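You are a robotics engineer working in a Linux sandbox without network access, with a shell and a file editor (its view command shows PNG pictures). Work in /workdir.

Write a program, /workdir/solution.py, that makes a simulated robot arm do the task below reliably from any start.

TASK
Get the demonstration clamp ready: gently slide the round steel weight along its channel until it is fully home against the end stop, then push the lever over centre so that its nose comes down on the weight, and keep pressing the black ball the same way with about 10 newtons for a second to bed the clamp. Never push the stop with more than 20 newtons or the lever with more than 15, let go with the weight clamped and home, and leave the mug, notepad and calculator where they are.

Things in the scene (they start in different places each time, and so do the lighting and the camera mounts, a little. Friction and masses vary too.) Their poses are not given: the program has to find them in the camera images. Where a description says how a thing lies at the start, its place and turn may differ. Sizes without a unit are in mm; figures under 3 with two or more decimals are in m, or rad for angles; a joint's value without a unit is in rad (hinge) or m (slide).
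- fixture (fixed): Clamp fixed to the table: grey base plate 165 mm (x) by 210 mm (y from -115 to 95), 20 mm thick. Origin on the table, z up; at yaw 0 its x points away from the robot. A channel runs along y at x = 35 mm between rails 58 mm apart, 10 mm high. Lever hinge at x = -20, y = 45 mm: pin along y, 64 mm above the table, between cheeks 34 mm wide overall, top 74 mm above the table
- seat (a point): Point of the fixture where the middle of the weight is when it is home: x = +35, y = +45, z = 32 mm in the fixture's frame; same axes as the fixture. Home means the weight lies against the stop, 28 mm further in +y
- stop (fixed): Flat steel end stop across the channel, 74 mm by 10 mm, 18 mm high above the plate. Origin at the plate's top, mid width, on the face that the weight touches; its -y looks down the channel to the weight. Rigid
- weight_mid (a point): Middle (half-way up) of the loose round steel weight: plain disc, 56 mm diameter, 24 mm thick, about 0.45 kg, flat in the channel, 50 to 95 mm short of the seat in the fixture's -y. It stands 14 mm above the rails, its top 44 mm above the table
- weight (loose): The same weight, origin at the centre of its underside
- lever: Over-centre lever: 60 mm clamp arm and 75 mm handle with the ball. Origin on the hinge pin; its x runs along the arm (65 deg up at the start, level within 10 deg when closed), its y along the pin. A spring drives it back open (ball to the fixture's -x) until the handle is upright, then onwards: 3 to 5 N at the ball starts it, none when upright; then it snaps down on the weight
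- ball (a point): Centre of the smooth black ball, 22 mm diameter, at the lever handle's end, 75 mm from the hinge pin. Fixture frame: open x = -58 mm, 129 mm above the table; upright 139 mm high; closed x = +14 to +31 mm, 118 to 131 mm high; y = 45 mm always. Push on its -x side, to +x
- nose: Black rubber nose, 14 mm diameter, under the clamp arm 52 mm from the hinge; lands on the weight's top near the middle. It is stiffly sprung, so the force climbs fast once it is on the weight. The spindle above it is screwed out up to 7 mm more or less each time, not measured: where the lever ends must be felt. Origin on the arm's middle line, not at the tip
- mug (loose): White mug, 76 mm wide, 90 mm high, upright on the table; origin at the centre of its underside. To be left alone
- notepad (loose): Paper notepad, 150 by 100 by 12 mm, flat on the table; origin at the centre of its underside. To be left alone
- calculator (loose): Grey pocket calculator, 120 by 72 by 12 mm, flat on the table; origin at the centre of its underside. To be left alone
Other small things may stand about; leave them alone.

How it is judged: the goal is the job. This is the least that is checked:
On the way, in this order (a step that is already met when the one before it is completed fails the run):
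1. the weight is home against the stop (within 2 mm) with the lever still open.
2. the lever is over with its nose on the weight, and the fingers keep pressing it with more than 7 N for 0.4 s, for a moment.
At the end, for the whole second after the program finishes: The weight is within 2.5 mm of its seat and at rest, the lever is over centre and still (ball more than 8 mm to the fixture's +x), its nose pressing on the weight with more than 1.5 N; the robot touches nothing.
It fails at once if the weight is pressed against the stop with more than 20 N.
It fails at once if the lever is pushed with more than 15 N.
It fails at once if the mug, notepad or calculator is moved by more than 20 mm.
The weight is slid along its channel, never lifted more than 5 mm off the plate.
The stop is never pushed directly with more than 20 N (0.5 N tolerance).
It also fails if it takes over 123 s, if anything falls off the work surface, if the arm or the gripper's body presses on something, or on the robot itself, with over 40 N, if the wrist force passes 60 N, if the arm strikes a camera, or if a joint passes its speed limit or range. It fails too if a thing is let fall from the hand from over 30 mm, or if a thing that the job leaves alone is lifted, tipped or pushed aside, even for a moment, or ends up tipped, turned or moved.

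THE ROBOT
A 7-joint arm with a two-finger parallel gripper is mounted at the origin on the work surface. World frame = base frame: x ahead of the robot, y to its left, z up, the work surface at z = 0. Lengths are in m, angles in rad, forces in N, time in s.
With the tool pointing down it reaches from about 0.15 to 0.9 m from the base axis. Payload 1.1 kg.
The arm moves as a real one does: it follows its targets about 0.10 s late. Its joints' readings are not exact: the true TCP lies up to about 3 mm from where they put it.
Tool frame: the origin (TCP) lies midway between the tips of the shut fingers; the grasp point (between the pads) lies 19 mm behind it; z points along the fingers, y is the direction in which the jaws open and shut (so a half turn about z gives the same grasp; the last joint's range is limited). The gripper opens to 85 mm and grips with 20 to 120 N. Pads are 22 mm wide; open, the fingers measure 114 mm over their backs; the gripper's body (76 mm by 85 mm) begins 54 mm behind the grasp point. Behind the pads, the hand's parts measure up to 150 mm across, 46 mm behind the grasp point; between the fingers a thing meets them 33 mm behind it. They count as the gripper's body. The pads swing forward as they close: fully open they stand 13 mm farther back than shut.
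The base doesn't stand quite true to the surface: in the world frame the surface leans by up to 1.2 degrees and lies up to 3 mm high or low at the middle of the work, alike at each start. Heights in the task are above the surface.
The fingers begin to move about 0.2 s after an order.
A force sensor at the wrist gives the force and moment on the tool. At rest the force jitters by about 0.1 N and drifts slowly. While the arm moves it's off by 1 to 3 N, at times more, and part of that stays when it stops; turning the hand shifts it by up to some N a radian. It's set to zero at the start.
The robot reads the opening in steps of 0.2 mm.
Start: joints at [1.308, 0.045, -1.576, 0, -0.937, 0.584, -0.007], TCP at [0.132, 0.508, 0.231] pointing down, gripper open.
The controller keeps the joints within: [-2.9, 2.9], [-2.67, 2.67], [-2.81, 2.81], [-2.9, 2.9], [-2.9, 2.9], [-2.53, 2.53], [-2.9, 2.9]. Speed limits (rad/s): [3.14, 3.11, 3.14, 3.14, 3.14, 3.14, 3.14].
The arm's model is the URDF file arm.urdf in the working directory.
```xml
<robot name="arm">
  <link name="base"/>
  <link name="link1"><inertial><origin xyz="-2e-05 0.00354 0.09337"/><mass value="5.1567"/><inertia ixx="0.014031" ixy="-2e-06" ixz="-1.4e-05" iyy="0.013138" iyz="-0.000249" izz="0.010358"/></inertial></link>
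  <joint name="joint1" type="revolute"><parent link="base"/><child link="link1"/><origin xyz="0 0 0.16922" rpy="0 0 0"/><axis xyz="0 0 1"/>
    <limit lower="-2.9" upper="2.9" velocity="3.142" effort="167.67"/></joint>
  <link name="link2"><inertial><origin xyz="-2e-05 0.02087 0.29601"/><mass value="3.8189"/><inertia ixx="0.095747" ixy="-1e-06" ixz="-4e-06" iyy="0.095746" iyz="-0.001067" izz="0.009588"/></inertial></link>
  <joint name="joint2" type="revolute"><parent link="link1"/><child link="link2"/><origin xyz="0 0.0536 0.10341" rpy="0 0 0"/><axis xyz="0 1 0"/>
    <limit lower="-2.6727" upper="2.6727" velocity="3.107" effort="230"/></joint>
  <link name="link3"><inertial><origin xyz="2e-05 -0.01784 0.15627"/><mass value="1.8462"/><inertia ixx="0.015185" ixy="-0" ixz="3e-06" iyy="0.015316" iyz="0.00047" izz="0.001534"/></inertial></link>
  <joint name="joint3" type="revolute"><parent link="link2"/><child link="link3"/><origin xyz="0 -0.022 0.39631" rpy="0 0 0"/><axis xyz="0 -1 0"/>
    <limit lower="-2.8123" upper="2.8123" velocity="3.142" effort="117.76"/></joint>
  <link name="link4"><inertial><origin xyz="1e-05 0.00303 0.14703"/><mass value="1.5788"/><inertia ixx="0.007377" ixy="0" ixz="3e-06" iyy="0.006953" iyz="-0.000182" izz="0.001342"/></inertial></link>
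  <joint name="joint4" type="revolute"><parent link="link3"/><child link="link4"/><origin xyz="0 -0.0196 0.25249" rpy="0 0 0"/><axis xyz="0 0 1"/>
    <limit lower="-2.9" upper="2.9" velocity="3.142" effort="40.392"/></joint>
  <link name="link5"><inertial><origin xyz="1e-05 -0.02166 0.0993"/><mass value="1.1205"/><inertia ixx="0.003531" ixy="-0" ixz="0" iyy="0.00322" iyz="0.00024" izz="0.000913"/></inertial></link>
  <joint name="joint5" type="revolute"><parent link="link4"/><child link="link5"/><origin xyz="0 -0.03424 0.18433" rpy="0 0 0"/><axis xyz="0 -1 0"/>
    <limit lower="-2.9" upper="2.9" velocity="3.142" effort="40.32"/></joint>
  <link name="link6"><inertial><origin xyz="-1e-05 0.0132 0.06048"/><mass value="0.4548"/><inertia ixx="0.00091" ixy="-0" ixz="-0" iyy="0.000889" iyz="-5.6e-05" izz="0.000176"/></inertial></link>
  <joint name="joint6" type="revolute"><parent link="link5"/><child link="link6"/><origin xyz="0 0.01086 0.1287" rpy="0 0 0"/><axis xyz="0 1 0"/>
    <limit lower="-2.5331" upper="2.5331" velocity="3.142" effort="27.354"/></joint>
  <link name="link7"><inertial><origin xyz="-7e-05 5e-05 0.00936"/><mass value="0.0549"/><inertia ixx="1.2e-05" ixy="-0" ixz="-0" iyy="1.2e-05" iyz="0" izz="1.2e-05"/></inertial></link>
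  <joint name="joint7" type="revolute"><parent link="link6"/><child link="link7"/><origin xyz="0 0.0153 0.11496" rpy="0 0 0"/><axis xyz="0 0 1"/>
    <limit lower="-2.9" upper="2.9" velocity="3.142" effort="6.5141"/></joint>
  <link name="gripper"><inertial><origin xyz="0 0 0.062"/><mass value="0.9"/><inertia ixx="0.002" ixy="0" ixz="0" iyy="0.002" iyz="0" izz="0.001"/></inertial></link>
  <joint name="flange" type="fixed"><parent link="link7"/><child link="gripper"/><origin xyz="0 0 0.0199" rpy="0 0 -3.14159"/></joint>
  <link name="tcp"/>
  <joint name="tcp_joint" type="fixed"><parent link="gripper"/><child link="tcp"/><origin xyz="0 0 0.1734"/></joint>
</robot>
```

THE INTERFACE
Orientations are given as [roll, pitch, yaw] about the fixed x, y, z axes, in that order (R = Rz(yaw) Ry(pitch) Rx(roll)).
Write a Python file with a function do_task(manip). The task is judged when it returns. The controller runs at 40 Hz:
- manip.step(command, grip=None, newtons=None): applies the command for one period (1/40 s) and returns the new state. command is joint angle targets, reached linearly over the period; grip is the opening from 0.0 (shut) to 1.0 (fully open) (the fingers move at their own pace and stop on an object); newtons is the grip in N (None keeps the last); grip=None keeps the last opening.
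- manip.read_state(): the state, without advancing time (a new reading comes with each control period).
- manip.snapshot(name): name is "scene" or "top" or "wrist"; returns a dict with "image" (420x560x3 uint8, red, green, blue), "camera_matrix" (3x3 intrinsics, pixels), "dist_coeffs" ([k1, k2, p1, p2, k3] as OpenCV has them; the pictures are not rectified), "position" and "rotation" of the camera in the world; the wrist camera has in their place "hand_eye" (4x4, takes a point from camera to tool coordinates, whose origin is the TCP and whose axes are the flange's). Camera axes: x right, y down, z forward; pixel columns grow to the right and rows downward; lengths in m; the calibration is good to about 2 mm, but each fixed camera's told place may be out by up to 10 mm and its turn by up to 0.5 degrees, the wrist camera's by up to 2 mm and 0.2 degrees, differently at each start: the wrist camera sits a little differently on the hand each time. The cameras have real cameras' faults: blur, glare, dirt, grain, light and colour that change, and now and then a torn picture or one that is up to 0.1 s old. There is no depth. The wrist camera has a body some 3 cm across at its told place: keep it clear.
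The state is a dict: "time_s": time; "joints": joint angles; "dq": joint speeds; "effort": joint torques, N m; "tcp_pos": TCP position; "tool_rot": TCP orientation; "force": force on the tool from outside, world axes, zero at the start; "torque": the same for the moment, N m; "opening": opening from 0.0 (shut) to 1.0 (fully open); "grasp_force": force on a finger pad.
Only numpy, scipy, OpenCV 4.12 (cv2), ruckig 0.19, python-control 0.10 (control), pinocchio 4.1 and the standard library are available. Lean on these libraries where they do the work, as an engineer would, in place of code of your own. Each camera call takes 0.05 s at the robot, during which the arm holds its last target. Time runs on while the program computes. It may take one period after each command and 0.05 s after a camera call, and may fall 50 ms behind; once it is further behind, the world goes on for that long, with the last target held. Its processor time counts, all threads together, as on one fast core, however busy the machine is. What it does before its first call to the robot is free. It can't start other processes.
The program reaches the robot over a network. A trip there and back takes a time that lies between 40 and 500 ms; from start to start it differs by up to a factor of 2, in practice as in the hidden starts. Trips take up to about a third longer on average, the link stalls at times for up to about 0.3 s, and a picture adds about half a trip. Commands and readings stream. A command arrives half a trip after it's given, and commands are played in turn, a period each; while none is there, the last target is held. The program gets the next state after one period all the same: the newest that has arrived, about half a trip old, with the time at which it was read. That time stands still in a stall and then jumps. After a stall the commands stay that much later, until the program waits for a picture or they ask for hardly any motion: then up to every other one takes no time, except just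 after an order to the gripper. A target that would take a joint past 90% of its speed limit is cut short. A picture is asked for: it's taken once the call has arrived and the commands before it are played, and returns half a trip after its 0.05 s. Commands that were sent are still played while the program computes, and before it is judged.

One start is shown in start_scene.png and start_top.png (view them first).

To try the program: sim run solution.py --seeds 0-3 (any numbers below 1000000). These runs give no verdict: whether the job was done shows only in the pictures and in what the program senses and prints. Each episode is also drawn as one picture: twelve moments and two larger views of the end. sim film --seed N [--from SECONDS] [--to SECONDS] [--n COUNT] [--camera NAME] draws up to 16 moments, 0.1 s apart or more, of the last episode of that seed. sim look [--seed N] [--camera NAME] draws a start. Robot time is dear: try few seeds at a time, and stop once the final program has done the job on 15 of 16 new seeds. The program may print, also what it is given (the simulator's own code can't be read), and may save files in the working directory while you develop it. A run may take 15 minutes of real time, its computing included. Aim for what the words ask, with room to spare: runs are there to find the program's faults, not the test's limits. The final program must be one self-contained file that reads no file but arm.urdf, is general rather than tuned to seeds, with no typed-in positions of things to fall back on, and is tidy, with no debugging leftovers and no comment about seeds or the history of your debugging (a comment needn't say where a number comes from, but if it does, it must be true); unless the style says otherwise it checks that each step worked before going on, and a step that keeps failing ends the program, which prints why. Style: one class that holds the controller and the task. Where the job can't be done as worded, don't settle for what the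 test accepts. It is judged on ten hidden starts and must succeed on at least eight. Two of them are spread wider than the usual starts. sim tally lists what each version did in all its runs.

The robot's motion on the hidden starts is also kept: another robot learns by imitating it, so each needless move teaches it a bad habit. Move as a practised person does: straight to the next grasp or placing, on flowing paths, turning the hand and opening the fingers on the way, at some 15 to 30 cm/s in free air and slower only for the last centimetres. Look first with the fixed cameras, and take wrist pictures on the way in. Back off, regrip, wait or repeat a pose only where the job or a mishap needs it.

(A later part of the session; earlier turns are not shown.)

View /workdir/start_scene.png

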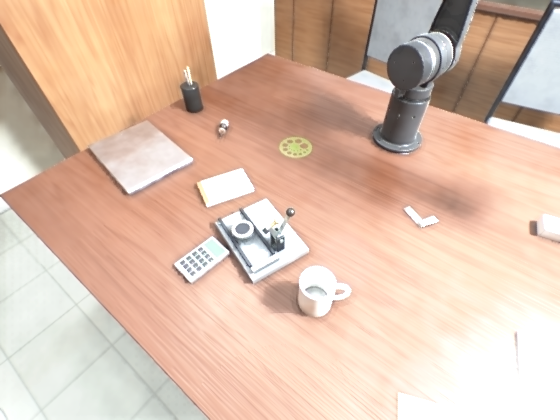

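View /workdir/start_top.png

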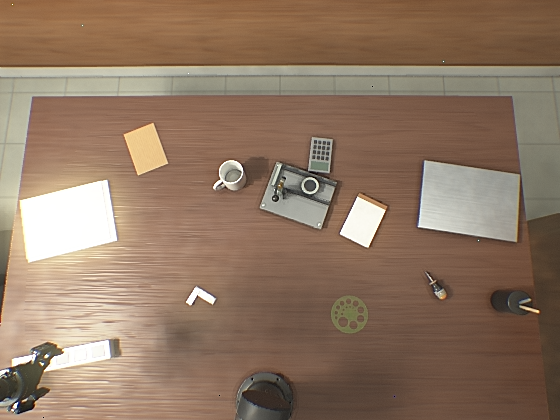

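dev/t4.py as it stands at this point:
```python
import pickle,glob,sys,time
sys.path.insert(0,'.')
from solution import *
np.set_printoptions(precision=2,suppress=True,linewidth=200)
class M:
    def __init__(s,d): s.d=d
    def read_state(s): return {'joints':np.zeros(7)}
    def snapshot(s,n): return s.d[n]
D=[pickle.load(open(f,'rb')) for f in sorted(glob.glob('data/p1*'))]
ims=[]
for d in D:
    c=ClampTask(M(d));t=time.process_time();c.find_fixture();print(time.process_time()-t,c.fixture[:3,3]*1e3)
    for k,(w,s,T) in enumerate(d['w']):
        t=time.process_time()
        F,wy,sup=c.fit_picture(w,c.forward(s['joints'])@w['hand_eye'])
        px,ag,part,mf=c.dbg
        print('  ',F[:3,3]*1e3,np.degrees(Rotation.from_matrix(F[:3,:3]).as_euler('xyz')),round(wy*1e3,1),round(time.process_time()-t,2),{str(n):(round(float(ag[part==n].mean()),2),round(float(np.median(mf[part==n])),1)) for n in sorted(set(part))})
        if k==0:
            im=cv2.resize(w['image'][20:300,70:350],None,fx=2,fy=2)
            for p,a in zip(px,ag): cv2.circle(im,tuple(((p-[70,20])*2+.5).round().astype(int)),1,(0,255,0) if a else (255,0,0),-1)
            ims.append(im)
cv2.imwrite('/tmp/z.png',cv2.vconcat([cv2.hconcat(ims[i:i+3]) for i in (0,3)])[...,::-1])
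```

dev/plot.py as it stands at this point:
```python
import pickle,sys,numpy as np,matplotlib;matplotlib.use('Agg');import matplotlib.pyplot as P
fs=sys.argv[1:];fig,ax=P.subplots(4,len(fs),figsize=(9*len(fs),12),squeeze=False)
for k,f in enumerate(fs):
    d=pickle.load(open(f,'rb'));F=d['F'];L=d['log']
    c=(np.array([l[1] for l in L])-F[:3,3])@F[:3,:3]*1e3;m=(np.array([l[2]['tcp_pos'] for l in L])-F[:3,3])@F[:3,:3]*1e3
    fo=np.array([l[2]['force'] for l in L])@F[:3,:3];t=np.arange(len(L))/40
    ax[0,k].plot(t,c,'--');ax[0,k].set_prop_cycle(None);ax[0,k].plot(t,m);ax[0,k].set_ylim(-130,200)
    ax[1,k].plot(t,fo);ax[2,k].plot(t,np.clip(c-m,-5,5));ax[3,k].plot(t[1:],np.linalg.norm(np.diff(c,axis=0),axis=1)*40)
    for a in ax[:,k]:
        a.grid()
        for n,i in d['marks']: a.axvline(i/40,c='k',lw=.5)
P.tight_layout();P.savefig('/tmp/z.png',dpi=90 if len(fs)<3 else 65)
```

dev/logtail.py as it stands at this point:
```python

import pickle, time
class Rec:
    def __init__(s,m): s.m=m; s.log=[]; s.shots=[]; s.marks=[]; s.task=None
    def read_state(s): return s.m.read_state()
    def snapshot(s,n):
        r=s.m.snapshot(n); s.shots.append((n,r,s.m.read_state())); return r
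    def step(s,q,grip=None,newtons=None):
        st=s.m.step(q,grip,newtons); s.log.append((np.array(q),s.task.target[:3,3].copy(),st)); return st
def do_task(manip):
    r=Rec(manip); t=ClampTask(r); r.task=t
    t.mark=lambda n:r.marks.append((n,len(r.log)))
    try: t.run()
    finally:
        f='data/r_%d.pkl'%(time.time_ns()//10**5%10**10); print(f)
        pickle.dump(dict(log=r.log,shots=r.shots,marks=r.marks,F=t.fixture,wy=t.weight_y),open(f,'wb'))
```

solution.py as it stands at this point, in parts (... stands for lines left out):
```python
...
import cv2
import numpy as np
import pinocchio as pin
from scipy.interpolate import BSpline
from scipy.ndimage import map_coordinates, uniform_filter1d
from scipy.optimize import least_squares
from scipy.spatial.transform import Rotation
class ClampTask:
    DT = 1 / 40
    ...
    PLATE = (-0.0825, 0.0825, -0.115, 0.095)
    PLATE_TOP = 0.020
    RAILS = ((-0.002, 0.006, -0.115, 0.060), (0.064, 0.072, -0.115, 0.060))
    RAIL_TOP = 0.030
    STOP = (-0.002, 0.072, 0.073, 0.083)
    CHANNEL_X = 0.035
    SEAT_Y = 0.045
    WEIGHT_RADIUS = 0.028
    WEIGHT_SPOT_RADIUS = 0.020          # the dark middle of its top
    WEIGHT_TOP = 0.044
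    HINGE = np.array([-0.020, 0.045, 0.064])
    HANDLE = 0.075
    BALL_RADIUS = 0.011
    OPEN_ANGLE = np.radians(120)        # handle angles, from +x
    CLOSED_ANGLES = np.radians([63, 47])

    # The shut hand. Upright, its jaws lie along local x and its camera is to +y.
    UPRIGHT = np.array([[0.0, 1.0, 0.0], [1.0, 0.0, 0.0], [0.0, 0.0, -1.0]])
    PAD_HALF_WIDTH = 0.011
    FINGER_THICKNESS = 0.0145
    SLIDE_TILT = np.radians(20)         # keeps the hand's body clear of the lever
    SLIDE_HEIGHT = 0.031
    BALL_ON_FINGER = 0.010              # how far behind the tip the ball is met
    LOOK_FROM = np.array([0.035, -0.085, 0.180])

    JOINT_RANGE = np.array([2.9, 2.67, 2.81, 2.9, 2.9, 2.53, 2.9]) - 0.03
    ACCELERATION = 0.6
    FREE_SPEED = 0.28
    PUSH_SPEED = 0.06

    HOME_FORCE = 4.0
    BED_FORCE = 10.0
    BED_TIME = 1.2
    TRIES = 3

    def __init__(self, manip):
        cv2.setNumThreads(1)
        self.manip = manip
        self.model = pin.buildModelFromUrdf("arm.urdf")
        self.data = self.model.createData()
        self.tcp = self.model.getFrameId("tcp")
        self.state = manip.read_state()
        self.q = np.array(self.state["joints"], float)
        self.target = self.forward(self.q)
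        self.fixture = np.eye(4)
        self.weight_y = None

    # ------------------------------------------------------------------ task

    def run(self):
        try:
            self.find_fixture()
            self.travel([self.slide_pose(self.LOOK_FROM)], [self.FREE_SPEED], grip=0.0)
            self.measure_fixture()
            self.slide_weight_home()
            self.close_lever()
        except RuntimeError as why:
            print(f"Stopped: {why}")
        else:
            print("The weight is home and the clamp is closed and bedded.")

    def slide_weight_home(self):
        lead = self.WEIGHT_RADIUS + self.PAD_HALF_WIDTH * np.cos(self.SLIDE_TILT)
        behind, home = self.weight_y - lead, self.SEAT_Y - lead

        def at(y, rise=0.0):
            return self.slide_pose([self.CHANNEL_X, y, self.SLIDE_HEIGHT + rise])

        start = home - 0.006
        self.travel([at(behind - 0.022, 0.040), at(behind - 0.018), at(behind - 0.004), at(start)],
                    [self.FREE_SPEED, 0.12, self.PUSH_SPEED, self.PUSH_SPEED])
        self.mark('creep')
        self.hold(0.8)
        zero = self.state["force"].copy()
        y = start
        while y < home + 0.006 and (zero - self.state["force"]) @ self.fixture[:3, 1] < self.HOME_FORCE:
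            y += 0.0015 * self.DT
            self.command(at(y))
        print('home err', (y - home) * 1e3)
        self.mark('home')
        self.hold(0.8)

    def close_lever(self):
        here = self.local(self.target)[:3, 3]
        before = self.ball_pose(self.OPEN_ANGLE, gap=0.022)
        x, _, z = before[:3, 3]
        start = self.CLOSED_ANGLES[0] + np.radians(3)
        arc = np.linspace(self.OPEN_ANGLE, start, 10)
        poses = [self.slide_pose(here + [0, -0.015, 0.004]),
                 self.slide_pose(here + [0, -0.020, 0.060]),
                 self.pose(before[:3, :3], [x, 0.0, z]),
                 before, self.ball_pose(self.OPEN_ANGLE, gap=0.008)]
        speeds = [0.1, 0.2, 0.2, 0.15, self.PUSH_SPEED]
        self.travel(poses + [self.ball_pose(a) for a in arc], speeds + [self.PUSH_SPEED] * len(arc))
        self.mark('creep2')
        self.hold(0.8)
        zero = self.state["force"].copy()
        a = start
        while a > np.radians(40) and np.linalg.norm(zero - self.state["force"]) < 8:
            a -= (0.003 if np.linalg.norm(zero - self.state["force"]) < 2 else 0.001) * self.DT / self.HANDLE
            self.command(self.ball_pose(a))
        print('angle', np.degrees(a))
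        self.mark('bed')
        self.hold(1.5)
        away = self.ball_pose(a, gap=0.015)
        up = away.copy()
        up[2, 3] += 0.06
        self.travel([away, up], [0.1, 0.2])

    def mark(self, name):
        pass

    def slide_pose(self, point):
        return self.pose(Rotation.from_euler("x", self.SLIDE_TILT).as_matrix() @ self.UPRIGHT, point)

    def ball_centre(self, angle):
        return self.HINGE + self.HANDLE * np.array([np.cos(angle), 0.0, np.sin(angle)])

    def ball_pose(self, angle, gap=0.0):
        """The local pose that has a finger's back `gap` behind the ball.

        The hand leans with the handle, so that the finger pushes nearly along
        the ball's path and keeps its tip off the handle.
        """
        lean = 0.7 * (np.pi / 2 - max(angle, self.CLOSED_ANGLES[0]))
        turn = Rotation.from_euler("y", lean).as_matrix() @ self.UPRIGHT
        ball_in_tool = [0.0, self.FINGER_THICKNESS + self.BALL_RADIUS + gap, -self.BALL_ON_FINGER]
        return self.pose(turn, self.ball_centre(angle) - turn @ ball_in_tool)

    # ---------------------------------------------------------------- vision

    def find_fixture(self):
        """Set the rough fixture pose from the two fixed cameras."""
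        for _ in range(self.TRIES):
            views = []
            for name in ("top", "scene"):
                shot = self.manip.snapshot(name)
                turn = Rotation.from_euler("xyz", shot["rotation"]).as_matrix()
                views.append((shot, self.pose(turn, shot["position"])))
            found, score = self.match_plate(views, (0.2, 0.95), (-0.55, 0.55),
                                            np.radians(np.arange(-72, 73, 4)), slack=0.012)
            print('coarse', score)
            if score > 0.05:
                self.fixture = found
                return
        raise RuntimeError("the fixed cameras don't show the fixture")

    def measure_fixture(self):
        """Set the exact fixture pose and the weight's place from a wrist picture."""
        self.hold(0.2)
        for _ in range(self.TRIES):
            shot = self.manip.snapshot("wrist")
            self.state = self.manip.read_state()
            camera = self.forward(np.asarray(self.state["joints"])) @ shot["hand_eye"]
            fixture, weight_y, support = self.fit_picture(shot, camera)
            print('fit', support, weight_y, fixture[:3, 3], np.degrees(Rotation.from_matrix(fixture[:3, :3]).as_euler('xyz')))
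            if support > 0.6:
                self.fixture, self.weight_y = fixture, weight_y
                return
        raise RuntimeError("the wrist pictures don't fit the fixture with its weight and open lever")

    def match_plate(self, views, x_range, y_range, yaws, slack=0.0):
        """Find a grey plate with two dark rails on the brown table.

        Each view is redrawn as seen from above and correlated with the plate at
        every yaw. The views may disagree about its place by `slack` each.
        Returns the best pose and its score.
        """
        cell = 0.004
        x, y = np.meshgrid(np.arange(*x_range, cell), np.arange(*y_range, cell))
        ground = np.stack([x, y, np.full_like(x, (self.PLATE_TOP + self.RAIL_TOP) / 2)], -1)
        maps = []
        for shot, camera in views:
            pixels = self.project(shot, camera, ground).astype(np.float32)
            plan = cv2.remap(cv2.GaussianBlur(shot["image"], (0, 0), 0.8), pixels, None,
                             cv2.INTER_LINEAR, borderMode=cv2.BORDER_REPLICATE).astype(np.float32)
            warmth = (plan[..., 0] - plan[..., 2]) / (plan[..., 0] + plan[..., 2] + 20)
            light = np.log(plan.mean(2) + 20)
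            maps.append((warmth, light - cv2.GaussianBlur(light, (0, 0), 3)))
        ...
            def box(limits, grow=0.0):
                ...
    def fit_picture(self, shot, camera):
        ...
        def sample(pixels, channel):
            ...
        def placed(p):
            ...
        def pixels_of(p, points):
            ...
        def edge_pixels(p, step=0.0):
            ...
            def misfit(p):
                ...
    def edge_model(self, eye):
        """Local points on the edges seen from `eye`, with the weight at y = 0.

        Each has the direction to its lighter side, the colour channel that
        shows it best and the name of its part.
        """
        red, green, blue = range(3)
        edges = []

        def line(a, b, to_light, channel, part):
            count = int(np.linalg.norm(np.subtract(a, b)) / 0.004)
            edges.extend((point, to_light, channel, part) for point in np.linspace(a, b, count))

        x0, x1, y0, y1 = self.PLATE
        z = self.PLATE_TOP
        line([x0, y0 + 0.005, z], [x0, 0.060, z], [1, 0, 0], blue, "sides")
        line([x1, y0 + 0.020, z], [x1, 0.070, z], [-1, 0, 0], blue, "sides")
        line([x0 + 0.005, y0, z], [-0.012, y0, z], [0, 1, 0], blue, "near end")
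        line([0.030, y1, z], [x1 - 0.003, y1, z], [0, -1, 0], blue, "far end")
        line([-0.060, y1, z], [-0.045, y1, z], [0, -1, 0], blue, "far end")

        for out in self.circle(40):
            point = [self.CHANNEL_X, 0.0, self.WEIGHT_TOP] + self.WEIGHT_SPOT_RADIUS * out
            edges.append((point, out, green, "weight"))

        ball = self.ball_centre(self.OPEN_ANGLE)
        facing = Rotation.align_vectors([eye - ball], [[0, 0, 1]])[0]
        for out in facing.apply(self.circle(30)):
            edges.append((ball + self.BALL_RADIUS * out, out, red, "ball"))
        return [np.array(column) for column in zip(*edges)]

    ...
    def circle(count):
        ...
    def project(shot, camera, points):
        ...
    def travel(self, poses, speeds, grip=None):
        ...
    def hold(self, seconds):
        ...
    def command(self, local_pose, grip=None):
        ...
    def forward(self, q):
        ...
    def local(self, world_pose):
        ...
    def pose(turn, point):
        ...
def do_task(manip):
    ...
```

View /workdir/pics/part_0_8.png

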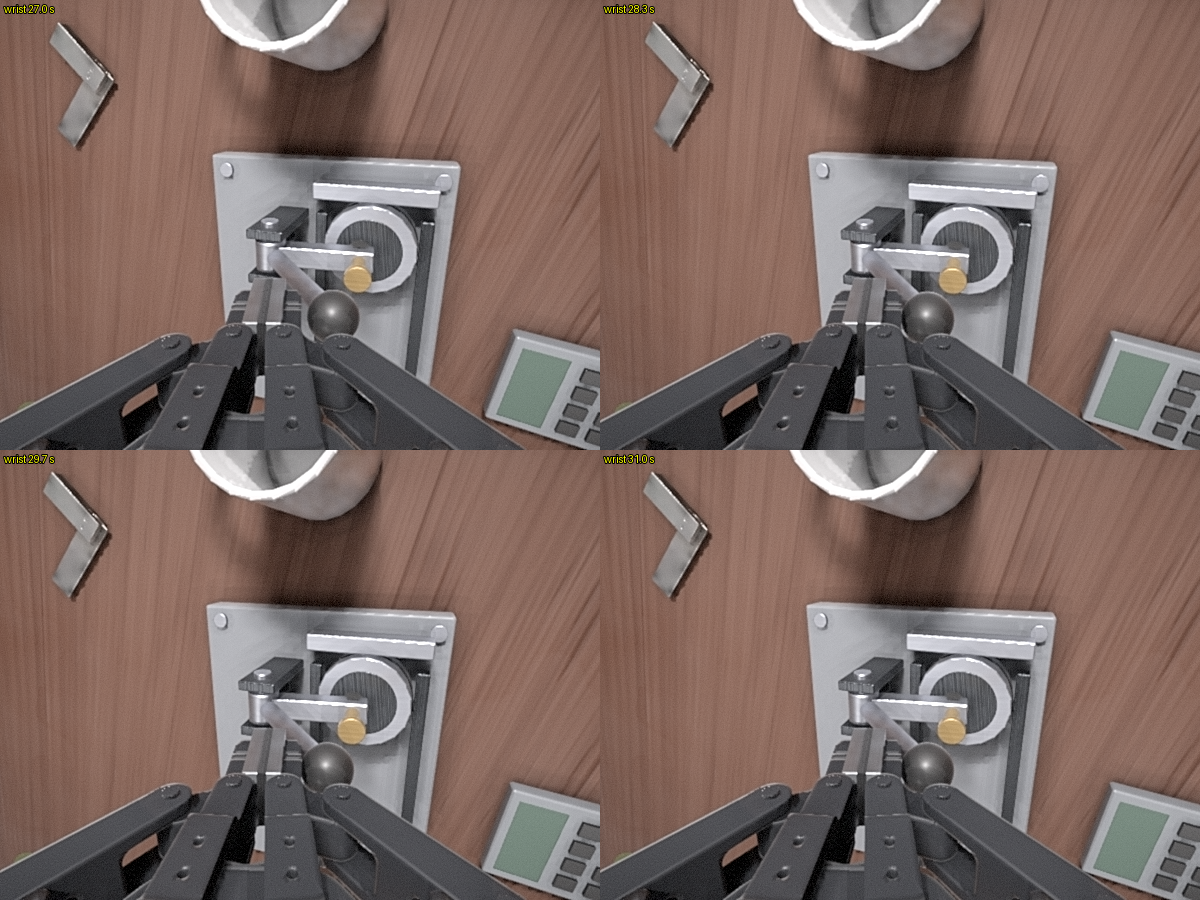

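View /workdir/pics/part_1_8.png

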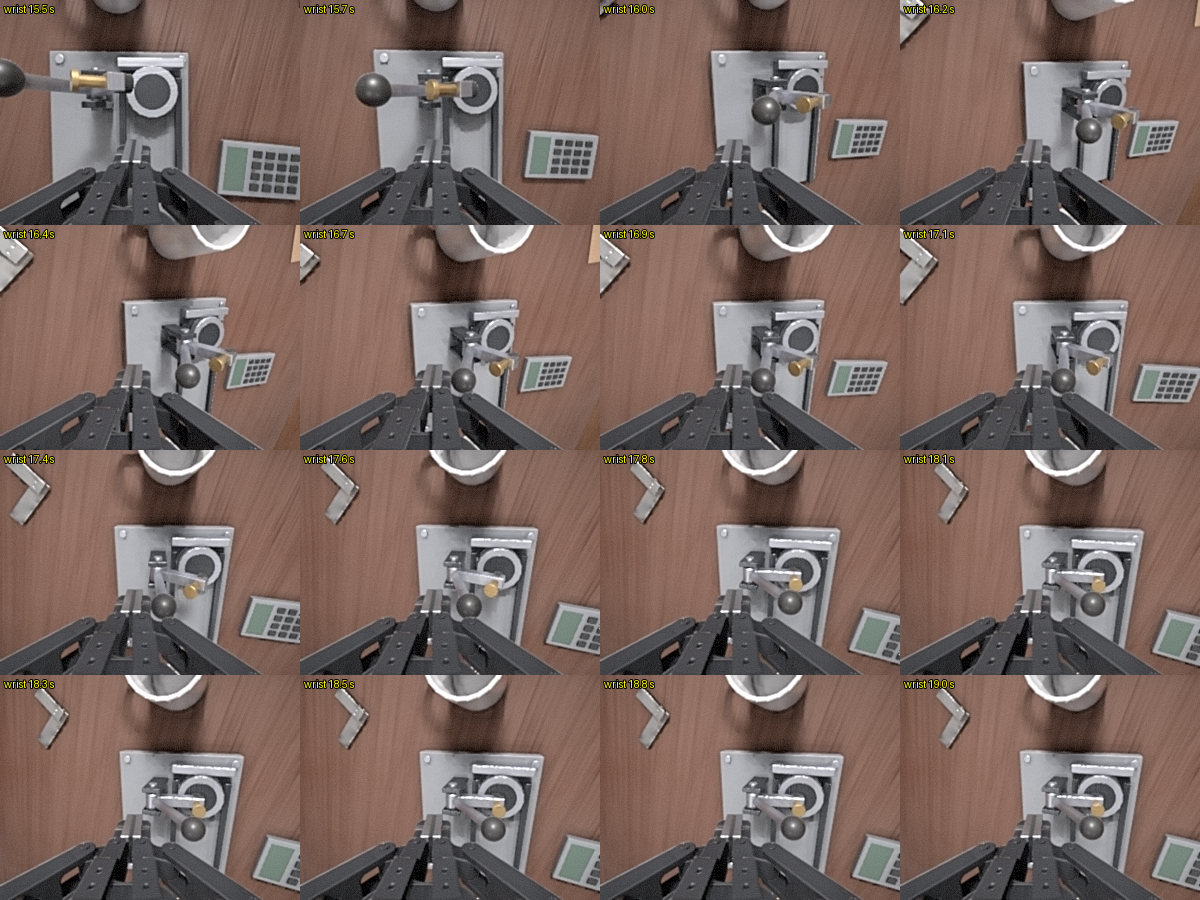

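```bash
cd /workdir; python - <<'E'
s=open('solution.py').read()
a=s.index('    def run(self):'); b=s.index('    def slide_pose(')
s=s[:a]+'''    def run(self):
        try:
            self.find_fixture()
            self.attempt(self.slide_weight_home, "the weight was not felt against the stop")
            self.attempt(self.close_lever, "the lever was not felt closed and bedded")
        except RuntimeError as why:
            print(f"Stopped: {why}.")
        else:
            print("The weight is home and the clamp is closed and bedded.")

    def attempt(self, step, failure):
        for count in range(self.TRIES):
            if step(again=count > 0):
                return
            print(f"Try {count + 1}: {failure}.")
            self.withdraw()
        raise RuntimeError(f"{failure} in {self.TRIES} tries")

    def slide_weight_home(self, again):
        """Look, come down behind the weight and push it until the stop is felt."""
        self.travel([self.slide_pose(self.LOOK_FROM)], [self.FREE_SPEED], grip=None if again else 0.0)
        weight_y = self.measure_fixture()

        def at(y, rise=0.0):
            """The pose that has the fingers against a weight at y."""
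            y -= self.WEIGHT_RADIUS + self.PAD_HALF_WIDTH * np.cos(self.SLIDE_TILT)
            return self.slide_pose([self.CHANNEL_X, y, self.SLIDE_HEIGHT + rise])

        near_home = self.SEAT_Y - self.FEEL_MARGIN
        met = min(weight_y, near_home - 0.003)
        self.travel([at(met - 0.022, 0.040), at(met - 0.020), at(met - 0.008), at(met),
                     at(met + 0.2 * (near_home - met)), at(met + 0.6 * (near_home - met)), at(near_home)],
                    [self.FREE_SPEED, 0.10, 0.04, self.TOUCH_SPEED] + [self.PUSH_SPEED] * 3)
        return self.feel_and_press(np.array([0.0, 1.0, 0.0]), 2 * self.FEEL_MARGIN + 0.002,
                                   self.STOP_STIFFNESS, self.HOME_FORCE, seconds=0.15)

    def close_lever(self, again):
        """Swing round behind the ball, push it over centre, then feel for it and bed it."""
        before = self.ball_pose(self.OPEN_ANGLE, gap=0.024)
        turn, (x, y, z) = before[:3, :3], before[:3, 3]
        here = self.local(self.target)[:3, 3]
        if again:
            way_round = [self.pose(turn, [x, y, here[2]])]
        else:
            way_round = [self.slide_pose(here + [0.0, -0.015, 0.004]),
                         self.slide_pose(here + [0.0, -0.020, 0.060]),
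                         self.pose(turn, [x, 0.0, z])]
        highest, lowest = self.CLOSED_ANGLES
        near_closed = highest + self.FEEL_MARGIN / self.HANDLE
        stroke = [self.ball_pose(angle) for angle in np.linspace(self.OPEN_ANGLE, near_closed, 10)]
        self.travel(way_round + [before, self.ball_pose(self.OPEN_ANGLE, gap=0.008)] + stroke,
                    [0.2] * len(way_round) + [0.15, self.PUSH_SPEED, self.TOUCH_SPEED]
                    + [self.PUSH_SPEED] * 7 + [self.TOUCH_SPEED] * 2)

        direction = np.array([np.cos(self.BED_SLOPE), 0.0, -np.sin(self.BED_SLOPE)])
        reach = self.HANDLE * (near_closed - lowest) + 2 * self.FEEL_MARGIN
        if not self.feel_and_press(direction, reach, self.BALL_STIFFNESS, self.BED_FORCE, self.BED_TIME):
            return False
        self.withdraw()
        return True

    def feel_and_press(self, direction, reach, stiffness, wanted, seconds):
        """Creep along a local direction to a contact and hold `wanted` newtons on it.

        Readings arrive late, so the target never leads the last reported position
        by more than the force allows. Returns whether the force was held.
        """
        start = self.local(self.target)
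        along = self.fixture[:3, :3] @ direction
        origin = self.target[:3, 3].copy()
        lead = self.BLIND_FORCE / stiffness
        top_speed = lead / 0.4
        sent, free = [0.0], []
        zero, held_since, touched = None, None, False
        read_at = self.state["time_s"]
        self.mark('creep')

        for _ in range(round(self.FEEL_TIMEOUT / self.DT)):
            fresh, read_at = self.state["time_s"] > read_at, self.state["time_s"]
            reached = (self.state["tcp_pos"] - origin) @ along
            if zero is None:
                # The sensor's offset changes in fast moves: zero it at creeping speed.
                if fresh and reached > -0.0005:
                    free.append(self.state["force"])
                if len(free) >= 8:
                    zero = np.median(free, axis=0)
                force = 0.0
            else:
                push = zero - self.state["force"]
                force = np.linalg.norm(push) if push @ along > 0.5 * np.linalg.norm(push) else 0.0
            touched = force > (0.7 if touched else 1.0) * self.TOUCH_FORCE

            if not touched:
                if reached > reach:
                    return False
                speed = np.clip((reached + lead - sent[-1]) / 0.1, 0.0, top_speed)
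            else:
                on_its_way = stiffness * (sent[-1] - sent[max(0, len(sent) - self.FEEDBACK_DELAY)])
                short = max(wanted - force - on_its_way, 0.0) + min(wanted + 0.5 - force, 0.0) / 3
                speed = np.clip(3.0 * short / stiffness, -top_speed, top_speed) if fresh else 0.0

            if force < 0.9 * wanted:
                held_since = None
            elif held_since is None:
                held_since = read_at
                self.mark('held')
            elif read_at - held_since >= seconds:
                print(f"Pressed with {force:.1f} N, {1000 * reached:.1f} mm into the search.")
                self.mark('done')
                return True
            sent.append(sent[-1] + speed * self.DT)
            self.command(self.pose(start[:3, :3], start[:3, 3] + sent[-1] * direction))
        return False

    def withdraw(self):
        """Back off along the last push and lift the fingers above the fixture."""
        here = self.local(self.target)
        back = here[:3, 3] - 0.012 * self.heading
        self.travel([self.pose(here[:3, :3], back),
                     self.pose(here[:3, :3], [back[0], back[1], self.LOOK_FROM[2]])], [0.1, 0.2])

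    def mark(self, name):
        pass

'''+s[b:]
s=s.replace('''        start = self.local(self.target)
        along =''','''        self.heading = direction
        start = self.local(self.target)
        along =''')
s=s.replace("        self.weight_y = None\n","        self.heading = np.zeros(3)\n")
s=s.replace('''        lean = 0.7 * (np.pi / 2 - max(angle, self.CLOSED_ANGLES[0]))
''','''        to_go = max(angle - self.CLOSED_ANGLES[0] - 0.1, 0.0) / (self.OPEN_ANGLE - self.CLOSED_ANGLES[0] - 0.1)
        first, last = self.LEANS
        lean = last + (first - last) * to_go ** 1.5
''')
s=s.replace("FINGER_THICKNESS = 0.0145","FINGER_THICKNESS = 0.012            # where the ball meets its tapered back")
s=s.replace("SLIDE_HEIGHT = 0.031","SLIDE_HEIGHT = 0.032")
s=s.replace("BALL_ON_FINGER = 0.010  ","BALL_ON_FINGER = 0.012  ")
s=s.replace("    LOOK_FROM =","    LEANS = np.radians([-22, 8])        # toward +x, with the lever open and closed\n    BED_SLOPE = np.radians(25)          # of the last push, below +x\n    LOOK_FROM =")
s=s.replace('''
    HOME_FORCE = 4.0
    BED_FORCE = 10.0
    BED_TIME = 1.2
''','''    TOUCH_SPEED = 0.035

    FEEL_MARGIN = 0.005                 # feeling starts this far before a contact is due
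    FEEL_TIMEOUT = 15.0
    FEEDBACK_DELAY = 26                 # periods from a command to the reading of its effect
    STOP_STIFFNESS = 6500.0             # N/m of commanded travel, the arm's give included
    BALL_STIFFNESS = 3700.0
    BLIND_FORCE = 8.5                   # the most that commands under way may add
    TOUCH_FORCE = 1.5
    HOME_FORCE = 5.0
    BED_FORCE = 10.0
    BED_TIME = 1.0
''')
s=s.replace('''                self.fixture, self.weight_y = fixture, weight_y
                return
''','''                self.fixture = fixture
                return weight_y
''').replace('''"""Set the exact fixture pose and the weight's place from a wrist picture."""''','''"""Set the exact fixture pose from a wrist picture and return the weight's y."""''')
s=s.replace('red, green, blue = range(3)','red, green, blue, hue = range(4)').replace('[0, -1, 0], blue, "far end"','[0, -1, 0], hue, "far end"')
open('solution.py','w').write(s)
E
sed -i 's/,wy=t.weight_y//' dev/logtail.py
OMP_NUM_THREADS=1 python dev/t4.py | grep -v "'ball': (0\.[0-3]" | grep ball
cat solution.py dev/logtail.py > dev/logged.py; sim run dev/logged.py --seeds 10-12; python dev/plot.py $(ls -t data/r_* | head -3)
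```

View /tmp/z.png

```text
   [621.61  46.7    1.28] [ 0.63 -0.67 15.03] -30.8 0.07 {'ball': (1.0, 0.5), 'far end': (1.0, -0.1), 'near end': (1.0, -0.2), 'sides': (1.0, 0.1), 'weight': (1.0, 0.0)}
   [621.34  46.55   0.97] [ 0.64 -0.61 15.02] -30.8 0.07 {'ball': (1.0, 0.5), 'far end': (1.0, -0.4), 'near end': (1.0, -0.2), 'sides': (1.0, 0.1), 'weight': (1.0, 0.0)}
   [543.44 125.8    1.98] [ 0.36 -0.49 15.67] -29.0 0.07 {'ball': (1.0, 0.7), 'far end': (0.87, 0.2), 'near end': (1.0, -0.0), 'sides': (1.0, -0.0), 'weight': (1.0, -0.0)}
   [543.39 125.6    1.46] [ 0.5  -0.5  15.47] -29.1 0.06 {'ball': (1.0, 0.6), 'far end': (0.87, 0.1), 'near end': (1.0, 0.1), 'sides': (1.0, 0.0), 'weight': (1.0, -0.0)}
   [ 638.06 -111.94   -3.54] [  0.36   0.25 -17.41] -7.1 0.07 {'ball': (1.0, 0.5), 'far end': (1.0, -0.1), 'near end': (0.88, -0.1), 'sides': (1.0, 0.1), 'weight': (1.0, -0.0)}
   [ 637.41 -111.78   -3.83] [  0.29   0.21 -17.38] -7.3 0.07 {'ball': (0.97, 0.5), 'far end': (1.0, -0.1), 'near end': (0.94, -0.1), 'sides': (1.0, 0.1), 'weight': (1.0, -0.0)}
   [628.65  78.11  -1.18] [  0.02   0.13 -23.7 ] -22.4 0.07 {'ball': (1.0, 0.6), 'far end': (1.0, -0.0), 'near end': (0.94, 0.1), 'sides': (1.0, 0.0), 'weight': (1.0, -0.0)}
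   [628.79  78.07  -1.26] [  0.06   0.12 -23.68] -22.4 0.06 {'ball': (1.0, 0.5), 'far end': (1.0, 0.1), 'near end': (0.94, 0.2), 'sides': (1.0, -0.0), 'weight': (1.0, -0.0)}
   [542.51  81.62   2.  ] [  0.39  -0.08 -11.66] -6.0 0.07 {'ball': (1.0, 0.6), 'far end': (1.0, -0.6), 'near end': (1.0, -0.3), 'sides': (1.0, 0.1), 'weight': (1.0, -0.2)}
   [542.07  81.31   1.65] [  0.15  -0.19 -11.62] -6.0 0.07 {'ball': (1.0, 0.5), 'far end': (1.0, -0.2), 'near end': (1.0, 0.1), 'sides': (1.0, 0.1), 'weight': (1.0, -0.0)}
   [634.27 128.76   2.39] [  0.2    0.07 -15.94] -11.6 0.07 {'ball': (0.93, 0.7), 'far end': (0.93, -0.3), 'near end': (1.0, -0.5), 'sides': (1.0, 0.1), 'weight': (1.0, 0.0)}
   [634.16 128.55   1.89] [  0.12   0.07 -15.73] -11.8 0.07 {'ball': (0.97, 0.8), 'far end': (0.93, -0.2), 'near end': (1.0, -0.1), 'sides': (1.0, 0.1), 'weight': (1.0, 0.0)}
seed 10: ran (25.92 s, 0.55 s of it while the program computed)
  peaks (forces smoothed over 0.04 s; joint_speed as a share of its limit): {'wrist_N': 9.43, 'joint_speed': 0.33}
  printed:
    coarse 0.13841360807418823
    fit 0.9666666666666667 -0.0072210327273731926 [ 0.63734721 -0.11192567 -0.00391035] [  0.34181726   0.27188915 -17.41561717]
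    Pressed with 5.2 N, 6.3 mm into the search.
    Pressed with 9.8 N, 19.3 mm into the search.
    The weight is home and the clamp is closed and bedded.
    data/r_2209653168.pkl
seed 11: ran (25.08 s, 0.47 s of it while the program computed)
  peaks (forces smoothed over 0.04 s; joint_speed as a share of its limit): {'wrist_N': 9.42, 'joint_speed': 0.47}
  printed:
    coarse 0.12767793238162994
    fit 1.0 -0.022486377146492553 [ 0.62887137  0.07800852 -0.00107645] [ -0.05692559   0.0434457  -23.63219729]
    Pressed with 6.0 N, 6.9 mm into the search.
    Pressed with 9.1 N, 18.3 mm into the search.
    The weight is home and the clamp is closed and bedded.
    data/r_2209648579.pkl
seed 12: ran (27.97 s, 0.5 s of it while the program computed)
  peaks (forces smoothed over 0.04 s; joint_speed as a share of its limit): {'wrist_N': 9.54, 'joint_speed': 0.41}
  printed:
    coarse 0.14611782133579254
    fit 0.9333333333333333 -0.011708521880707643 [0.63455331 0.12844269 0.00217474] [ -0.04807884  -0.0189545  -15.74836419]
    Pressed with 5.1 N, 5.3 mm into the search.
    Pressed with 9.4 N, 26.7 mm into the search.
    The weight is home and the clamp is closed and bedded.
    data/r_2209666115.pkl
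seed 10 drawn, picture: /workdir/pics/film_19_10.png
seed 11 drawn, picture: /workdir/pics/film_19_11.png
seed 12 drawn, picture: /workdir/pics/film_19_12.png
3 run
```

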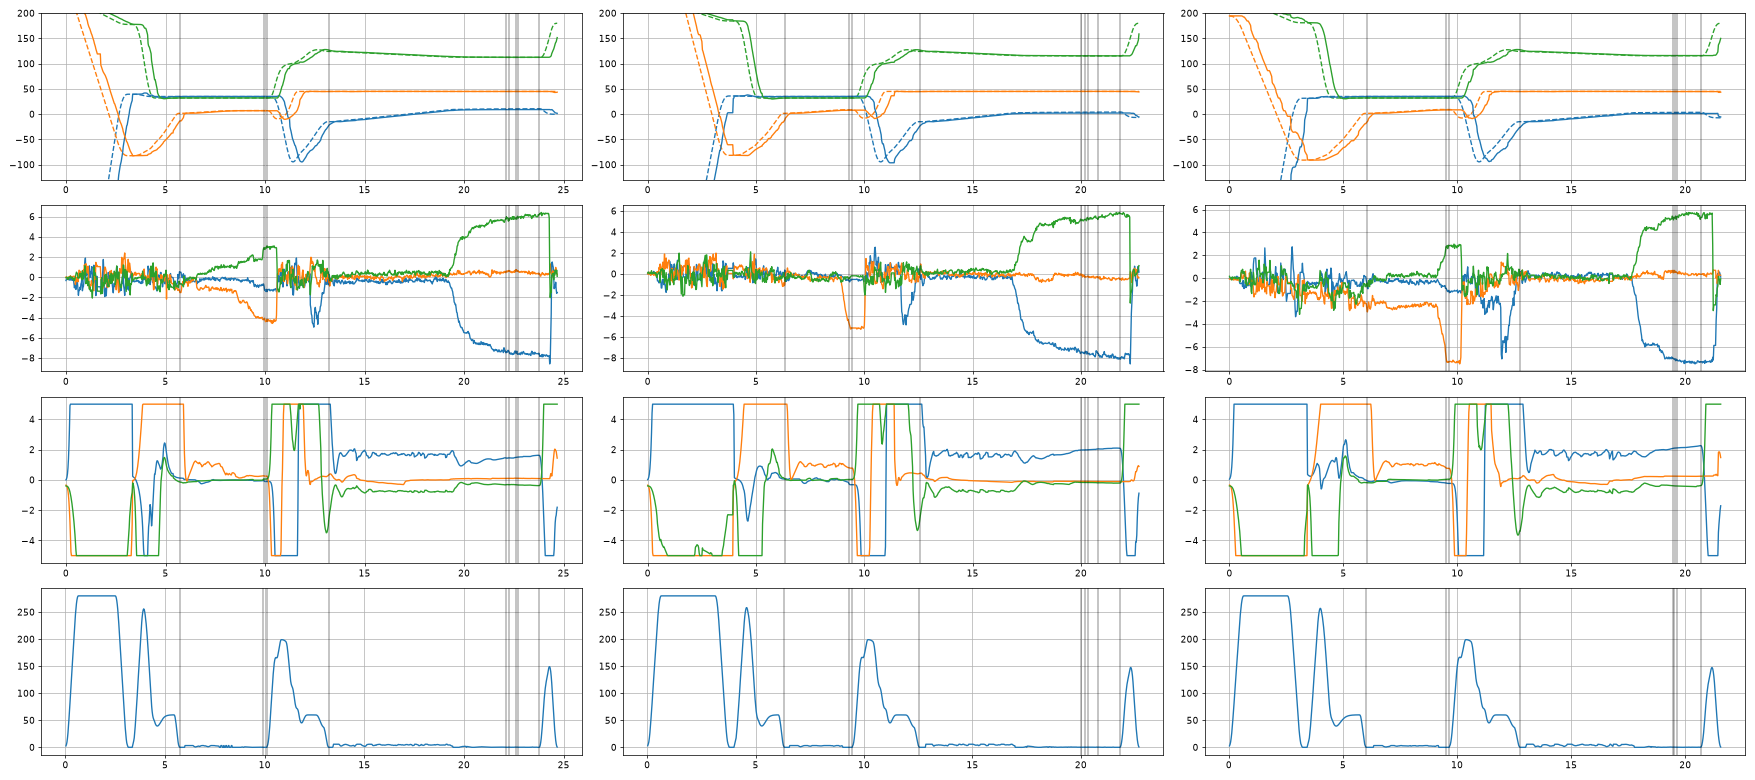

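```bash
cd /workdir; sim film --seed 12 --from 26 --to 26.2 --n 1 --camera wrist; sim film --seed 11 --from 23.2 --to 23.4 --n 1 --camera wrist; sim film --seed 12 --from 26 --to 26.2 --n 1 --camera scene; ls -t pics | head -3; python -c "
import cv2,glob,os
fs=sorted(glob.glob('pics/part*'),key=os.path.getmtime)[-3:]
I=[cv2.imread(f) for f in fs];print([i.shape for i in I])
o=[]
for i in I[:2]:
    h,w=i.shape[:2];o.append(cv2.resize((255*(i[int(h*.45):int(h*.85),int(w*.33):int(w*.68)]/255)**.6).astype('u1'),(800,686),interpolation=cv2.INTER_CUBIC))
cv2.imwrite('/tmp/z.png',cv2.hconcat(o))"
python - <<'E'
import pickle,numpy as np,glob
from scipy.spatial.transform import Rotation as R
np.set_printoptions(precision=2,suppress=True,linewidth=200)
for f in sorted(glob.glob('data/r_*'))[2:]:
    d=pickle.load(open(f,'rb'));L=d['log'];cs=[i for n,i in d['marks'] if n=='creep'];ds=[i for n,i in d['marks'] if n=='done']
    for c,e in zip(cs,ds):
        g=lambda k,a,b:np.mean([l[2][k] for l in L[a:b]],0)
        T=R.from_euler('xyz',L[e][2]['tool_rot']).as_matrix()
        F=(g('force',e-4,e+4)-g('force',c+45,c+55))@T;M=(g('torque',e-4,e+4)-g('torque',c+45,c+55))@T
        print(f,F,M*1e3, 'L',((-M[0]*1e3+0.0+12*F[2])/F[1]) if abs(F[1])>3 else (M[1]*1e3+11*F[2])/F[0])
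E
```

View /tmp/z.png

```text
picture: /workdir/pics/part_2_12.png
picture: /workdir/pics/part_3_11.png
picture: /workdir/pics/part_4_12.png
part_4_12.png
part_3_11.png
part_2_12.png
[(450, 1200, 3), (450, 1200, 3), (450, 1200, 3)]
data/r_2209648579.pkl [-3.5  -0.99 -4.03] [ 181.26 -649.3    -2.78] L 198.43382095499086
data/r_2209648579.pkl [ 0.53 -8.33 -3.97] [1395.77   69.35    1.35] L 173.32080386696785
data/r_2209653168.pkl [-4.34 -0.68 -1.65] [  81.35 -855.62   16.29] L 201.12855205595847
data/r_2209653168.pkl [-0.57 -8.49 -4.4 ] [1396.36  -66.86   26.98] L 170.7547818746312
data/r_2209666115.pkl [-2.2  -1.13 -3.55] [ 199.06 -356.09  -10.54] L 179.76939938087568
data/r_2209666115.pkl [ 0.31 -7.86 -4.8 ] [1399.77   26.86   17.64] L 185.5184282169405
```

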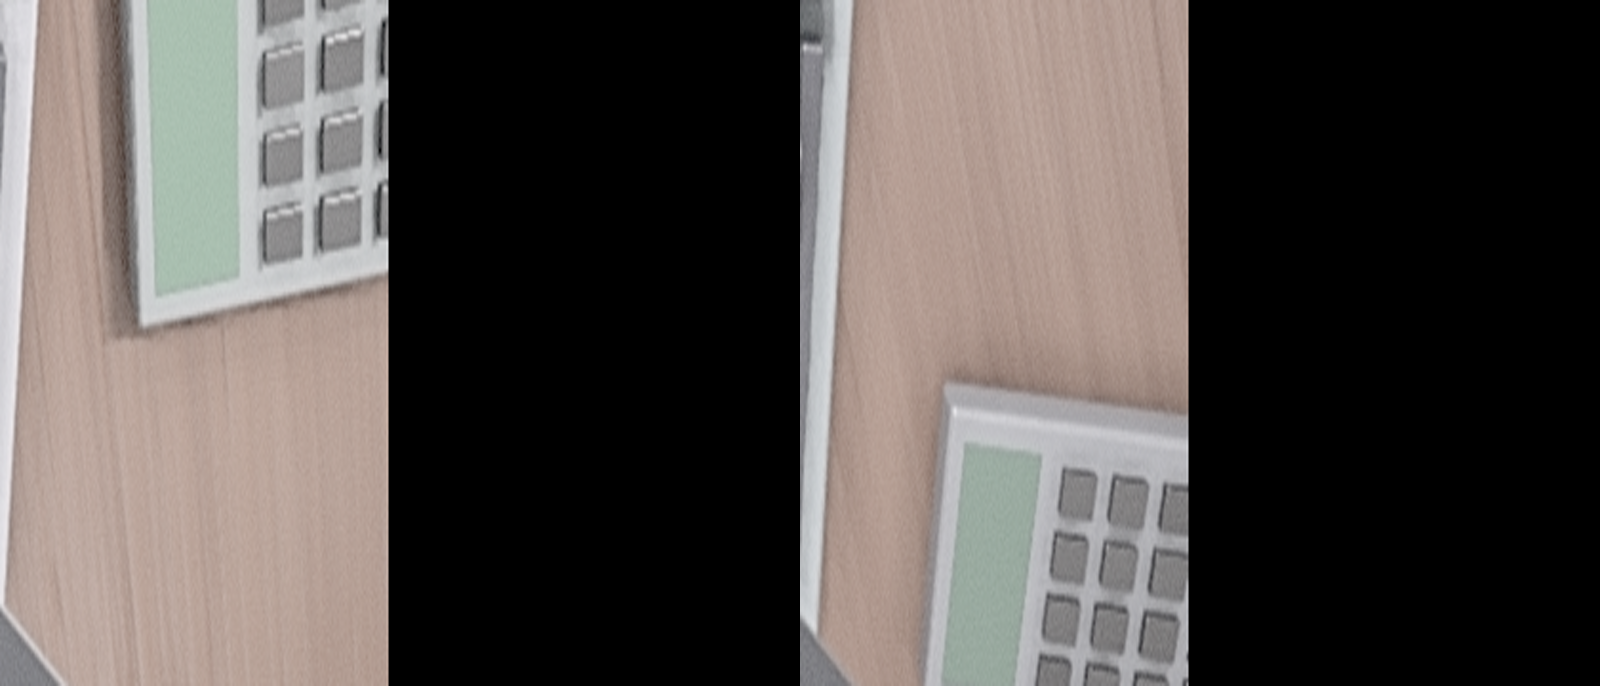

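```bash
cd /workdir; python -c "
import cv2
o=[]
for f in ('pics/part_2_12.png','pics/part_3_11.png'):
    i=cv2.imread(f);o.append(cv2.resize((255*(i[170:370,190:420]/255)**.6).astype('u1'),None,fx=3.5,fy=3.5,interpolation=cv2.INTER_CUBIC))
cv2.imwrite('/tmp/z.png',cv2.hconcat(o))"
```

View /tmp/z.png

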